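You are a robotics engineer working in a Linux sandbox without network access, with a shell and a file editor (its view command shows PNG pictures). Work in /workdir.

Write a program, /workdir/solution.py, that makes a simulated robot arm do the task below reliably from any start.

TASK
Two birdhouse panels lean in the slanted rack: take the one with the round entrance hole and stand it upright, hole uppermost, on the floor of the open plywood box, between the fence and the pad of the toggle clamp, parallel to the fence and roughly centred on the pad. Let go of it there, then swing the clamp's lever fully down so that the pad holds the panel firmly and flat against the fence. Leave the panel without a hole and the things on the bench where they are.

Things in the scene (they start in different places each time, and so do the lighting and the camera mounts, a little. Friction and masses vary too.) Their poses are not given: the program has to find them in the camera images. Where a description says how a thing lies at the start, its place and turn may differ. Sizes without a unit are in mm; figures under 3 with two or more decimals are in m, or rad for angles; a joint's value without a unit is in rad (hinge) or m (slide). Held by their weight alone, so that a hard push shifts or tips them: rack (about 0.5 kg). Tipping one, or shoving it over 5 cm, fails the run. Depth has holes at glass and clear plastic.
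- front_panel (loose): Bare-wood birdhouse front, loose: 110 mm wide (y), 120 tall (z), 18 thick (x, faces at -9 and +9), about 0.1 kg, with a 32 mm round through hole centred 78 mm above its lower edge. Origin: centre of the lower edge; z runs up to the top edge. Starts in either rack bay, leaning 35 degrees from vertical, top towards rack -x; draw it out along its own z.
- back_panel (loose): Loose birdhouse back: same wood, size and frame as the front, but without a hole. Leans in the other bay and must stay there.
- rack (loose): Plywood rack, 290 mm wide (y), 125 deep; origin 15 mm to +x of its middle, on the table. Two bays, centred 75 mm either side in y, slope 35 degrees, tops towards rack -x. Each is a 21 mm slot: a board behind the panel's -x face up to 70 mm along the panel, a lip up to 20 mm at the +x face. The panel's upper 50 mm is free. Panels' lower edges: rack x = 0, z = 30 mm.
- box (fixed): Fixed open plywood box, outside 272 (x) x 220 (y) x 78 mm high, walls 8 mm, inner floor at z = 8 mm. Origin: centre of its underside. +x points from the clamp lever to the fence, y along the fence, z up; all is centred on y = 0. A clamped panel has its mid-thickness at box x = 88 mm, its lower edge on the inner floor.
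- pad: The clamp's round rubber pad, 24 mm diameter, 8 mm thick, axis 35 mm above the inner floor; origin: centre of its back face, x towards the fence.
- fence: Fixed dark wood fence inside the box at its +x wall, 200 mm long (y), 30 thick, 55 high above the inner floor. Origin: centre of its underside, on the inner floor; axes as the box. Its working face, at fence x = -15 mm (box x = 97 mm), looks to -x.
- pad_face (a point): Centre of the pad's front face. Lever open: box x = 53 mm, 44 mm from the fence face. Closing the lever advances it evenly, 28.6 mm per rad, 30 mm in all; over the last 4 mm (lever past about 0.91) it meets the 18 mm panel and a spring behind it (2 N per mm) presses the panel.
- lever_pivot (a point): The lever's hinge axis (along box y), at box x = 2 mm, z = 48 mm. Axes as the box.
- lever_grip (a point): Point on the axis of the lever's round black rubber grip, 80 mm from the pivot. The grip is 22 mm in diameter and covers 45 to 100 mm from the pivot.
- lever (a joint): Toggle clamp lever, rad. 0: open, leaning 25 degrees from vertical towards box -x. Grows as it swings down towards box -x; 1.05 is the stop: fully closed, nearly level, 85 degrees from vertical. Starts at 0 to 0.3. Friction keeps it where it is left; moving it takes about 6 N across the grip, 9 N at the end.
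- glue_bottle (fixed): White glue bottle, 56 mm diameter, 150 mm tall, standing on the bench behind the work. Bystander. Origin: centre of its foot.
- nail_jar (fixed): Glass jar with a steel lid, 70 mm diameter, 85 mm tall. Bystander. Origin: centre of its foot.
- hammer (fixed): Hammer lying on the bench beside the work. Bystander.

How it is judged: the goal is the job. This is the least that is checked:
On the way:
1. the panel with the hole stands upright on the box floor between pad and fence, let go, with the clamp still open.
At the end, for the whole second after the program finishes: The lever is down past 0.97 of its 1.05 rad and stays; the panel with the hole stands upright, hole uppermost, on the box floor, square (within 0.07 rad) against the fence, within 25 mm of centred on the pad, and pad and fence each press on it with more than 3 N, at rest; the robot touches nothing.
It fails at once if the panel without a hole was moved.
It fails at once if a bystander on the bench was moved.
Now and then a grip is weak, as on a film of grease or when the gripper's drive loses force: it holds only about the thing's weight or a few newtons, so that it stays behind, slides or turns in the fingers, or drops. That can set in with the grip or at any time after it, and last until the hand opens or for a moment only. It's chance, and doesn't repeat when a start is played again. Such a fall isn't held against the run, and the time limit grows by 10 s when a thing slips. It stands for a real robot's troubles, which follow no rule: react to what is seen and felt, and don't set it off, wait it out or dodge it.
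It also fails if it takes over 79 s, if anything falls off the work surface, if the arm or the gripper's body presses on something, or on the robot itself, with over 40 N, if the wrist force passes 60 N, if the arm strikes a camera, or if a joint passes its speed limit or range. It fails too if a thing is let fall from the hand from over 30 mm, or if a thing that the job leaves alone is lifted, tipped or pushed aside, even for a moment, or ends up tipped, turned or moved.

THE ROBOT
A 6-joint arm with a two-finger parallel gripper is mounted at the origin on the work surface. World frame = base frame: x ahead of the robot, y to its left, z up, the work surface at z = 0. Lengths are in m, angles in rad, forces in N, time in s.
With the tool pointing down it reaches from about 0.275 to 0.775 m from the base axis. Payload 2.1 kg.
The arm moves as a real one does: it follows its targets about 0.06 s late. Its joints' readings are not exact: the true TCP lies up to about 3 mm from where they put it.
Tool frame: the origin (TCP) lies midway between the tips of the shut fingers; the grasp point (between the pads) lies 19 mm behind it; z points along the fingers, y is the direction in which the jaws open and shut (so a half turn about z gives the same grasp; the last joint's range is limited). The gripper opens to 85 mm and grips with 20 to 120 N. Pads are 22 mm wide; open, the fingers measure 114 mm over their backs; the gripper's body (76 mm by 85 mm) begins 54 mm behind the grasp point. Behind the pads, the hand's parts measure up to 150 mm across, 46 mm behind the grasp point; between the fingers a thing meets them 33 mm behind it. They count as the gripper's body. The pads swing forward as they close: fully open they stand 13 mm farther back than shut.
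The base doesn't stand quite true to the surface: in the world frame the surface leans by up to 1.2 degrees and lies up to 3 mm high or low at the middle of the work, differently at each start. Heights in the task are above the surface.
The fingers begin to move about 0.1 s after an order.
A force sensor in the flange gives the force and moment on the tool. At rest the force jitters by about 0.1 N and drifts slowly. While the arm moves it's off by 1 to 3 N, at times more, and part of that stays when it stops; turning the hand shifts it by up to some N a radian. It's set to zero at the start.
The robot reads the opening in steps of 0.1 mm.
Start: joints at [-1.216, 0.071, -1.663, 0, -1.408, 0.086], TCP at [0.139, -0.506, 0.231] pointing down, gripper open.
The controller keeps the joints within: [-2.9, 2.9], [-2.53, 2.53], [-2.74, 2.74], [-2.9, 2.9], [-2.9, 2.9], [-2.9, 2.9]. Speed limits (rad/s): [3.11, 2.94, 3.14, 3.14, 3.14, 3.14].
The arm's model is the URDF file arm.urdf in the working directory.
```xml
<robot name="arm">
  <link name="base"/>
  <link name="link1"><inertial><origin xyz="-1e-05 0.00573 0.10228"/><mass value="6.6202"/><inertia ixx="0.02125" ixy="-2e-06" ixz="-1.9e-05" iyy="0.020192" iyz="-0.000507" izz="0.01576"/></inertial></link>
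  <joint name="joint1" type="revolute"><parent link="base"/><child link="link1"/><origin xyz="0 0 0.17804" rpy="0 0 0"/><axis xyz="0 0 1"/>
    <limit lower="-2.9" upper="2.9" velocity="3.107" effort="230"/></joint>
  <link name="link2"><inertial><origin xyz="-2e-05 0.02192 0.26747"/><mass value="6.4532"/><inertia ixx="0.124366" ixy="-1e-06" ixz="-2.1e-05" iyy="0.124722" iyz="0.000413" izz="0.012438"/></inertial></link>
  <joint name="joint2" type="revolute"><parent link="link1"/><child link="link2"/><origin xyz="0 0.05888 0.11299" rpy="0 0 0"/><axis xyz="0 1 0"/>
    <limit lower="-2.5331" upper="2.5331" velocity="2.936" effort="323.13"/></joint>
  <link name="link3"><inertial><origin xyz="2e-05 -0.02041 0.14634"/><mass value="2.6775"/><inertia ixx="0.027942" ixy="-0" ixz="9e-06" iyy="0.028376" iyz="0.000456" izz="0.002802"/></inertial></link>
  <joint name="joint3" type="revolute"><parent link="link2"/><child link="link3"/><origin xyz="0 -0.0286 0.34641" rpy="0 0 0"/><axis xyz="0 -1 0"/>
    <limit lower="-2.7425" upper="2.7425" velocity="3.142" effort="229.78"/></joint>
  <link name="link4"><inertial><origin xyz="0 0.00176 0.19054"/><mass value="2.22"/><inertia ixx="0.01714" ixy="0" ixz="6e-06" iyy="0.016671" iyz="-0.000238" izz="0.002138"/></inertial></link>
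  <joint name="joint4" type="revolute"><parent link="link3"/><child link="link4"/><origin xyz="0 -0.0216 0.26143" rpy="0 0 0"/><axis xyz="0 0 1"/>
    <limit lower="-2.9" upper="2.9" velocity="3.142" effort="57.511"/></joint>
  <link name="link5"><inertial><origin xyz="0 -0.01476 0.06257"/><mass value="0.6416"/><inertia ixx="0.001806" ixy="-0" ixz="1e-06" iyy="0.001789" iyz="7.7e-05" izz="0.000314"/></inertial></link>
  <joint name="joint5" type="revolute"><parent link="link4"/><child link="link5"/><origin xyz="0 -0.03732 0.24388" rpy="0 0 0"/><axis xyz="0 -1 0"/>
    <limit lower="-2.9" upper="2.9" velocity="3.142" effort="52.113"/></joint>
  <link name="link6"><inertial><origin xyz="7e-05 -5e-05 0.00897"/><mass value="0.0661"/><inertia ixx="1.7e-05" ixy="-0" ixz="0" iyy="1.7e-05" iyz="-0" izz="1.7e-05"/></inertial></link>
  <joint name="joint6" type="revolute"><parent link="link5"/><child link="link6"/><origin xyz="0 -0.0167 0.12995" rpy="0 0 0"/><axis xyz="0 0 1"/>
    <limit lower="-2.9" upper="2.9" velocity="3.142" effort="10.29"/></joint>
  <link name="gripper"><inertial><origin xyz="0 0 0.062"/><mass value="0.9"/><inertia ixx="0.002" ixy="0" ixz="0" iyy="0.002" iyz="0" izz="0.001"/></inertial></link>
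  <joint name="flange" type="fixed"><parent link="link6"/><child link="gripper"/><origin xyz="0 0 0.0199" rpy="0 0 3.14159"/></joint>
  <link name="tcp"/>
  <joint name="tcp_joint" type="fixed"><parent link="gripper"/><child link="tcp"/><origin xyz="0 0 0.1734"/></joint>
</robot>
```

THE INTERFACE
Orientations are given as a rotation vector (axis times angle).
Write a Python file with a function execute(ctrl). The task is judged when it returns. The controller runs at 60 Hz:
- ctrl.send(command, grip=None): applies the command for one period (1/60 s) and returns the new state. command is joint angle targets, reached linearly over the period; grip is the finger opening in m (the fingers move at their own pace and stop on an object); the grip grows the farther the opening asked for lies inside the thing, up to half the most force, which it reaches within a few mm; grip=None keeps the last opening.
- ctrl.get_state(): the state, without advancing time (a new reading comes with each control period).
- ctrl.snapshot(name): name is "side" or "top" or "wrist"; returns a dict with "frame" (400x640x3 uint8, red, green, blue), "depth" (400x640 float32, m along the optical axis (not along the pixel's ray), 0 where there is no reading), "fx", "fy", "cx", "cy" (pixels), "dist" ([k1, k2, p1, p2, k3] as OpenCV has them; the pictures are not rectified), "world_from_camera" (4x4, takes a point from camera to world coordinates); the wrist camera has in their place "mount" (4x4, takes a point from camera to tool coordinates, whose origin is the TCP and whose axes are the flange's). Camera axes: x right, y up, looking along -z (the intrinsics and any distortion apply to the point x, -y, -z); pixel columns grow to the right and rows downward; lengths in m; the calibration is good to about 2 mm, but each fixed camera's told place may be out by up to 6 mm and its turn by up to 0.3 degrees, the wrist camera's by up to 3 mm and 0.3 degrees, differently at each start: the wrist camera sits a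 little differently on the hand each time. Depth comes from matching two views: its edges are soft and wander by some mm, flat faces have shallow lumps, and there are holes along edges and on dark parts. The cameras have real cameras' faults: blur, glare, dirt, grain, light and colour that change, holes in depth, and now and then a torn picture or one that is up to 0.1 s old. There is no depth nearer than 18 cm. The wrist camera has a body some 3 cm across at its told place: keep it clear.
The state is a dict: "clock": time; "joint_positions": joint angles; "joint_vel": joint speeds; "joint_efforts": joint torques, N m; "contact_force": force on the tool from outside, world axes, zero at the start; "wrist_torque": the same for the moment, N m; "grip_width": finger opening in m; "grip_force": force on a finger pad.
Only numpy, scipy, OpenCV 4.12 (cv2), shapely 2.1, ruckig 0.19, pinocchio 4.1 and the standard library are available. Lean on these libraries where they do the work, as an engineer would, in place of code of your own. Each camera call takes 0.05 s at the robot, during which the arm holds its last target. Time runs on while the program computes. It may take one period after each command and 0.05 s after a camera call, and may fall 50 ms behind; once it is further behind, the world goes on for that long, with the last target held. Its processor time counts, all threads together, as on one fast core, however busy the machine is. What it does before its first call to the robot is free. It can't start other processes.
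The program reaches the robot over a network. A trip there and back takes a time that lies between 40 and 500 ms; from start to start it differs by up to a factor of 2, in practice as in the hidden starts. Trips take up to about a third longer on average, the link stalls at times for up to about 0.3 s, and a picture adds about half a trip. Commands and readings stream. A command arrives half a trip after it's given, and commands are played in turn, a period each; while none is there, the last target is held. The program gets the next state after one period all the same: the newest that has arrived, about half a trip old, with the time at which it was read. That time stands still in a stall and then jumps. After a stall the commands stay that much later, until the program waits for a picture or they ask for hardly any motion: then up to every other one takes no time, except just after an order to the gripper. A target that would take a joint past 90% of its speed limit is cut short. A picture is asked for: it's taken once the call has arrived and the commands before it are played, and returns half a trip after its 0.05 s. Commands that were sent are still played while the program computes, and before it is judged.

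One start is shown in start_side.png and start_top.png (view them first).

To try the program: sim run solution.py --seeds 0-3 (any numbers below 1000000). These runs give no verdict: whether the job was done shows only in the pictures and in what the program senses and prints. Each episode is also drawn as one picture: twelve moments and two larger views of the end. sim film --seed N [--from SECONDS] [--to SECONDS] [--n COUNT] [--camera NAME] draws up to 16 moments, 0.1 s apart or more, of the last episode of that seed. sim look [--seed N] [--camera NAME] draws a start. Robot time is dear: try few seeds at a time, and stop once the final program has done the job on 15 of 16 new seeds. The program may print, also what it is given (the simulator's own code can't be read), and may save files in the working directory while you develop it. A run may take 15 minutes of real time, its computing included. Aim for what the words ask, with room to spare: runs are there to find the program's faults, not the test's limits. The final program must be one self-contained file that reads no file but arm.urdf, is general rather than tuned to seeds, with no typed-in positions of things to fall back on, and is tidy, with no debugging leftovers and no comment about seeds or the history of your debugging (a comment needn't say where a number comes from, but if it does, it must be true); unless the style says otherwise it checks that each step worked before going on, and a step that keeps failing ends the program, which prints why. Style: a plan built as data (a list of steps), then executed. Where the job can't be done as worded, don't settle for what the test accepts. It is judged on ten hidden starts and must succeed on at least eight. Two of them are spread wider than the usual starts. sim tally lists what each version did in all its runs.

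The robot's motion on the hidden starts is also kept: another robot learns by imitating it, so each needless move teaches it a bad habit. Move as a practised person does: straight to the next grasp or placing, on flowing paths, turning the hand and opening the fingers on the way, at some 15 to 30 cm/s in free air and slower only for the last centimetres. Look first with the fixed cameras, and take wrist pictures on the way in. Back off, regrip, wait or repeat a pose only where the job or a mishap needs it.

View /workdir/start_side.png

View /workdir/start_top.png

```bash
cd /workdir; ls -la; sim --help; sim run --help; sim look --help; sim film --help; nproc; python3 -c "import matplotlib; print('mpl')"; python3 --version
```

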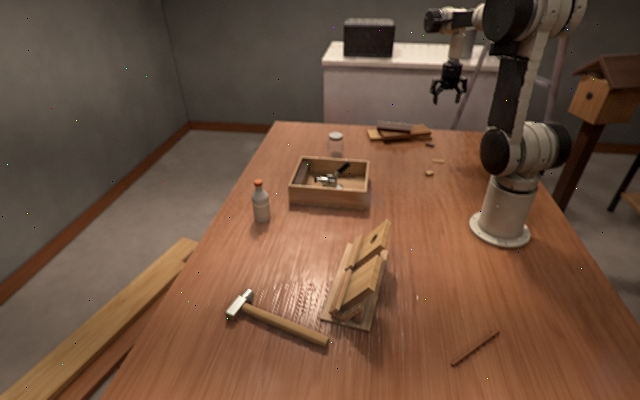

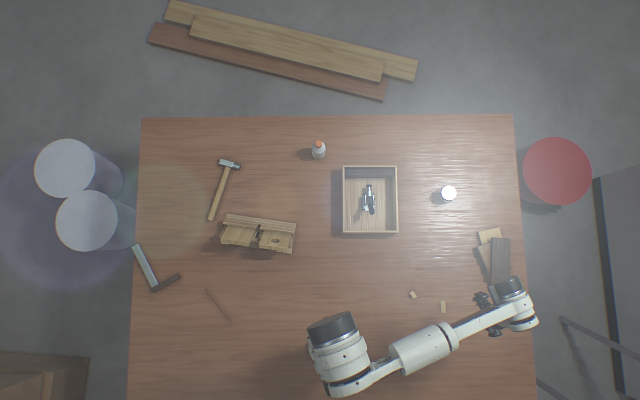

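```text
total 560
drwxr-xr-x  3 agent agent   4096 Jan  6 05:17 .
drwxr-xr-x 23 root  root    4096 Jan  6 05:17 ..
-rw-r--r--  1 agent agent   3038 Jan  1  1970 arm.urdf
drwxr-xr-x  2 agent agent   4096 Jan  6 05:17 pics
-rw-r--r--  1 agent agent 328108 Jan  1  1970 start_side.png
-rw-r--r--  1 agent agent 223130 Jan  1  1970 start_top.png
usage: sim [-h] {run,look,film,tally} ...

positional arguments:
  {run,look,film,tally}

options:
  -h, --help            show this help message and exit
usage: sim run [-h] [--seeds SEEDS] [--film] program

positional arguments:
  program

options:
  -h, --help     show this help message and exit
  --seeds SEEDS
  --film
usage: sim look [-h] [--seed SEED] [--camera CAMERA]

options:
  -h, --help       show this help message and exit
  --seed SEED
  --camera CAMERA
usage: sim film [-h] [--seed SEED] [--from START] [--to STOP] [--n N]
                [--camera CAMERA]

options:
  -h, --help       show this help message and exit
  --seed SEED
  --from START
  --to STOP
  --n N
  --camera CAMERA
4
Python 3.13.15
Traceback (most recent call last):
  File "<string>", line 1, in <module>
    import matplotlib; print('mpl')
    ^^^^^^^^^^^^^^^^^
ModuleNotFoundError: No module named 'matplotlib'
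```

```bash
cd /workdir; mkdir -p d; cat > grab.py <<'E'
import pickle, time, numpy as np, os
def execute(ctrl):
    out={}
    s=ctrl.get_state(); print(s)
    for n in ("top","side","wrist","top","side"):
        out.setdefault(n,[]).append(ctrl.snapshot(n)); print(n,ctrl.get_state()['clock'])
    out['state']=s
    k=len([f for f in os.listdir('/workdir/d') if f.startswith('g')])
    pickle.dump(out,open('/workdir/d/g%d_%d.pkl'%(k,os.getpid()),'wb'))
    for n in ("top","side","wrist"):
        print({k:(np.round(v,4).tolist()) for k,v in out[n][0].items() if k not in('frame','depth')})
E
time sim run grab.py --seeds 0-5; ls d pics; sim look --seed 1 --camera wrist
```

```text
seed 0: ran (2.51 s)
  peaks (forces smoothed over 0.04 s; joint_speed as a share of its limit): {'wrist_N': 0.02, 'joint_speed': 0.0}
  printed:
    {'clock': 0.0, 'joint_positions': array([-1.21550420e+00,  7.06277664e-02, -1.66373506e+00,  7.27102779e-05,
           -1.40771141e+00,  8.64826379e-02]), 'joint_vel': array([ 0.00083628, -0.00089908, -0.00183588, -0.00088052, -0.00190922,
           -0.00013195]), 'joint_efforts': array([-1.16293036e-01, -2.73993341e+01,  2.14286192e+01, -8.02820880e-01,
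            1.67801159e-02,  7.30022792e-03]), 'contact_force': array([0., 0., 0.]), 'wrist_torque': array([-4.07764706e-05, -5.73737968e-04,  3.47060064e-04]), 'grip_force': 0.0, 'grip_width': 0.08544500000000001}
    top 0.1667
    side 0.425
    wrist 0.65
    top 0.8833
    side 1.1417
    {'fx': 429.12, 'fy': 429.12, 'cx': 319.39, 'cy': 197.935, 'dist': [0.0, 0.0, 0.0, 0.0, 0.0], 'world_from_camera': [[-0.0073, 0.9832, -0.1825, 0.291], [-0.9999, -0.0091, -0.0091, 0.0129], [-0.0106, 0.1824, 0.9832, 1.7445], [0.0, 0.0, 0.0, 1.0]]}
    {'fx': 360.0944, 'fy': 359.6389, 'cx': 323.3778, 'cy': 199.7389, 'dist': [-0.0562, 0.0644, 0.0006, 0.0008, -0.0208], 'world_from_camera': [[-0.9826, 0.1146, -0.1459, 0.431], [-0.1849, -0.5391, 0.8217, 0.9712], [0.0155, 0.8344, 0.551, 0.7265], [0.0, 0.0, 0.0, 1.0]]}
    {'fx': 363.6333, 'fy': 363.1333, 'cx': 322.5833, 'cy': 201.2083, 'dist': [-0.0551, 0.0614, -0.0004, 0.0012, -0.0211], 'mount': [[0.0003, 0.9496, 0.3134, 0.0797], [1.0, -0.0002, -0.0004, -0.0002], [-0.0003, 0.3134, -0.9496, -0.1432], [0.0, 0.0, 0.0, 1.0]]}
seed 1: ran (2.7 s)
  peaks (forces smoothed over 0.04 s; joint_speed as a share of its limit): {'wrist_N': 0.03, 'joint_speed': 0.0}
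  printed:
    {'clock': 0.0, 'joint_positions': array([-1.21550598e+00,  7.09487848e-02, -1.66374504e+00,  6.06922892e-05,
           -1.40770728e+00,  8.65042637e-02]), 'joint_vel': array([-0.00038206,  0.00037275, -0.00181167, -0.00029984,  0.00178383,
            0.00167277]), 'joint_efforts': array([ 3.86523528e-01, -2.39211961e+01,  2.13987368e+01, -7.55841585e-01,
            2.27115599e-02,  1.69614165e-02]), 'contact_force': array([0., 0., 0.]), 'wrist_torque': array([0.00664995, 0.00443304, 0.00250577]), 'grip_force': 0.0, 'grip_width': 0.08544500000000001}
    top 0.1917
    side 0.4917
    wrist 0.7833
    top 1.0417
    side 1.3333
    {'fx': 429.12, 'fy': 429.12, 'cx': 319.39, 'cy': 197.935, 'dist': [0.0, 0.0, 0.0, 0.0, 0.0], 'world_from_camera': [[-0.0202, 0.9851, -0.1709, 0.3013], [-0.9998, -0.0205, 0.0002, 0.0445], [-0.0033, 0.1708, 0.9853, 1.7685], [0.0, 0.0, 0.0, 1.0]]}
    {'fx': 360.0944, 'fy': 359.6389, 'cx': 323.3778, 'cy': 199.7389, 'dist': [-0.0562, 0.0644, 0.0006, 0.0008, -0.0208], 'world_from_camera': [[-0.9874, 0.0856, -0.1331, 0.4421], [-0.1582, -0.5427, 0.8249, 0.9947], [-0.0017, 0.8356, 0.5494, 0.7303], [0.0, 0.0, 0.0, 1.0]]}
    {'fx': 363.6333, 'fy': 363.1333, 'cx': 322.5833, 'cy': 201.2083, 'dist': [-0.0551, 0.0614, -0.0004, 0.0012, -0.0211], 'mount': [[0.0003, 0.9496, 0.3134, 0.0797], [1.0, -0.0002, -0.0004, -0.0002], [-0.0003, 0.3134, -0.9496, -0.1432], [0.0, 0.0, 0.0, 1.0]]}
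seed 2: ran (2.96 s)
  peaks (forces smoothed over 0.04 s; joint_speed as a share of its limit): {'wrist_N': 0.02, 'joint_speed': 0.0}
  printed:
    {'clock': 0.0, 'joint_positions': array([-1.21548311e+00,  7.06350348e-02, -1.66332662e+00,  7.29863565e-05,
           -1.40771826e+00,  8.65105747e-02]), 'joint_vel': array([-0.00072487, -0.00120171,  0.00137129,  0.00077207,  0.00162426,
           -0.0017025 ]), 'joint_efforts': array([-2.32959052e-01, -2.73974374e+01,  2.40343821e+01, -8.13595243e-01,
            2.32946999e-02, -1.31491748e-02]), 'contact_force': array([0., 0., 0.]), 'wrist_torque': array([-0.00010208,  0.00096609,  0.00072852]), 'grip_force': 0.0, 'grip_width': 0.08544500000000001}
    top 0.2667
    side 0.6
    wrist 0.925
    top 1.25
    side 1.575
    {'fx': 429.12, 'fy': 429.12, 'cx': 319.39, 'cy': 197.935, 'dist': [0.0, 0.0, 0.0, 0.0, 0.0], 'world_from_camera': [[0.0119, 0.9819, -0.1891, 0.277], [-0.9999, 0.0129, 0.0037, 0.0345], [0.006, 0.1891, 0.9819, 1.7689], [0.0, 0.0, 0.0, 1.0]]}
    {'fx': 360.0944, 'fy': 359.6389, 'cx': 323.3778, 'cy': 199.7389, 'dist': [-0.0562, 0.0644, 0.0006, 0.0008, -0.0208], 'world_from_camera': [[-0.9823, 0.1041, -0.1554, 0.4244], [-0.1871, -0.5543, 0.811, 0.9864], [-0.0017, 0.8258, 0.564, 0.7631], [0.0, 0.0, 0.0, 1.0]]}
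    {'fx': 363.6333, 'fy': 363.1333, 'cx': 322.5833, 'cy': 201.2083, 'dist': [-0.0551, 0.0614, -0.0004, 0.0012, -0.0211], 'mount': [[0.0003, 0.9496, 0.3134, 0.0797], [1.0, -0.0002, -0.0004, -0.0002], [-0.0003, 0.3134, -0.9496, -0.1432], [0.0, 0.0, 0.0, 1.0]]}
seed 3: ran (2.5 s)
  peaks (forces smoothed over 0.04 s; joint_speed as a share of its limit): {'wrist_N': 0.02, 'joint_speed': 0.0}
  printed:
    {'clock': 0.0, 'joint_positions': array([-1.21548633e+00,  7.06320037e-02, -1.66333500e+00,  7.48160741e-05,
           -1.40769439e+00,  8.64997268e-02]), 'joint_vel': array([-7.89812180e-04,  9.30882182e-04, -2.35065376e-06,  1.38784424e-03,
            3.54310742e-04, -9.10892895e-04]), 'joint_efforts': array([-4.78252521e-01, -2.78731049e+01,  2.39513321e+01, -8.19803228e-01,
           -5.45992093e-04, -2.59283440e-03]), 'contact_force': array([0., 0., 0.]), 'wrist_torque': array([-0.00523514,  0.00081997,  0.00399088]), 'grip_force': 0.0, 'grip_width': 0.08544500000000001}
    top 0.175
    side 0.4167
    wrist 0.6833
    top 0.9083
    side 1.125
    {'fx': 429.12, 'fy': 429.12, 'cx': 319.39, 'cy': 197.935, 'dist': [0.0, 0.0, 0.0, 0.0, 0.0], 'world_from_camera': [[0.0232, 0.9826, -0.1844, 0.2623], [-0.9997, 0.0214, -0.0115, 0.0328], [-0.0074, 0.1846, 0.9828, 1.7607], [0.0, 0.0, 0.0, 1.0]]}
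    {'fx': 360.0944, 'fy': 359.6389, 'cx': 323.3778, 'cy': 199.7389, 'dist': [-0.0562, 0.0644, 0.0006, 0.0008, -0.0208], 'world_from_camera': [[-0.9838, 0.0829, -0.1588, 0.3962], [-0.1788, -0.513, 0.8396, 0.9989], [-0.0118, 0.8544, 0.5195, 0.7136], [0.0, 0.0, 0.0, 1.0]]}
    {'fx': 363.6333, 'fy': 363.1333, 'cx': 322.5833, 'cy': 201.2083, 'dist': [-0.0551, 0.0614, -0.0004, 0.0012, -0.0211], 'mount': [[0.0003, 0.9496, 0.3134, 0.0797], [1.0, -0.0002, -0.0004, -0.0002], [-0.0003, 0.3134, -0.9496, -0.1432], [0.0, 0.0, 0.0, 1.0]]}
seed 4: ran (2.68 s)
  peaks (forces smoothed over 0.04 s; joint_speed as a share of its limit): {'wrist_N': 0.02, 'joint_speed': 0.0}
  printed:
    {'clock': 0.0, 'joint_positions': array([-1.21550282e+00,  7.06328454e-02, -1.66374221e+00,  7.38051877e-05,
           -1.40770452e+00,  8.64992310e-02]), 'joint_vel': array([-0.00024043,  0.00014131, -0.00068903, -0.00063171, -0.00165237,
            0.00029748]), 'joint_efforts': array([ 3.11221426e-01, -2.77820136e+01,  2.13666219e+01, -7.59064212e-01,
           -2.08574491e-02, -9.98693881e-03]), 'contact_force': array([0., 0., 0.]), 'wrist_torque': array([ 0.00092867, -0.00173693,  0.00812796]), 'grip_force': 0.0, 'grip_width': 0.08544500000000001}
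    top 0.225
    side 0.4667
    wrist 0.75
    top 1.0417
    side 1.275
    {'fx': 429.12, 'fy': 429.12, 'cx': 319.39, 'cy': 197.935, 'dist': [0.0, 0.0, 0.0, 0.0, 0.0], 'world_from_camera': [[0.013, 0.9838, -0.1786, 0.2953], [-0.9999, 0.0115, -0.0092, 0.0364], [-0.007, 0.1787, 0.9839, 1.7713], [0.0, 0.0, 0.0, 1.0]]}
    {'fx': 360.0944, 'fy': 359.6389, 'cx': 323.3778, 'cy': 199.7389, 'dist': [-0.0562, 0.0644, 0.0006, 0.0008, -0.0208], 'world_from_camera': [[-0.9903, 0.0925, -0.1042, 0.4541], [-0.138, -0.5485, 0.8247, 0.9682], [0.0191, 0.831, 0.5559, 0.7446], [0.0, 0.0, 0.0, 1.0]]}
    {'fx': 363.6333, 'fy': 363.1333, 'cx': 322.5833, 'cy': 201.2083, 'dist': [-0.0551, 0.0614, -0.0004, 0.0012, -0.0211], 'mount': [[0.0003, 0.9496, 0.3134, 0.0797], [1.0, -0.0002, -0.0004, -0.0002], [-0.0003, 0.3134, -0.9496, -0.1432], [0.0, 0.0, 0.0, 1.0]]}
seed 5: ran (2.57 s)
  peaks (forces smoothed over 0.04 s; joint_speed as a share of its limit): {'wrist_N': 0.02, 'joint_speed': 0.0}
  printed:
    {'clock': 0.0, 'joint_positions': array([-1.21549074e+00,  7.06258168e-02, -1.66374516e+00,  5.92373263e-05,
           -1.40770772e+00,  8.64889821e-02]), 'joint_vel': array([ 0.00039369,  0.00209052, -0.001092  , -0.00216158,  0.00084765,
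           -0.00025785]), 'joint_efforts': array([-1.98196206e-01, -2.72894683e+01,  2.14336557e+01, -7.92941197e-01,
            1.08069854e-02,  8.53377033e-03]), 'contact_force': array([0., 0., 0.]), 'wrist_torque': array([-0.00782228, -0.00275118, -0.00066735]), 'grip_force': 0.0, 'grip_width': 0.08544500000000001}
    top 0.1167
    side 0.5167
    wrist 0.7417
    top 0.975
    side 1.2
    {'fx': 429.12, 'fy': 429.12, 'cx': 319.39, 'cy': 197.935, 'dist': [0.0, 0.0, 0.0, 0.0, 0.0], 'world_from_camera': [[-0.016, 0.9837, -0.179, 0.2844], [-0.9998, -0.017, -0.004, 0.0237], [-0.007, 0.1789, 0.9838, 1.7526], [0.0, 0.0, 0.0, 1.0]]}
    {'fx': 360.0944, 'fy': 359.6389, 'cx': 323.3778, 'cy': 199.7389, 'dist': [-0.0562, 0.0644, 0.0006, 0.0008, -0.0208], 'world_from_camera': [[-0.9857, 0.0704, -0.1528, 0.4126], [-0.1663, -0.5456, 0.8213, 0.9786], [-0.0256, 0.8351, 0.5496, 0.7483], [0.0, 0.0, 0.0, 1.0]]}
    {'fx': 363.6333, 'fy': 363.1333, 'cx': 322.5833, 'cy': 201.2083, 'dist': [-0.0551, 0.0614, -0.0004, 0.0012, -0.0211], 'mount': [[0.0003, 0.9496, 0.3134, 0.0797], [1.0, -0.0002, -0.0004, -0.0002], [-0.0003, 0.3134, -0.9496, -0.1432], [0.0, 0.0, 0.0, 1.0]]}
6 run
d:
g0_915.pkl
g1_911.pkl
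g2_914.pkl
g3_916.pkl
g4_1933.pkl
g5_1930.pkl

pics:
picture: /workdir/pics/look_1.png

real	0m10.088s
user	0m0.021s
sys	0m0.008s
```

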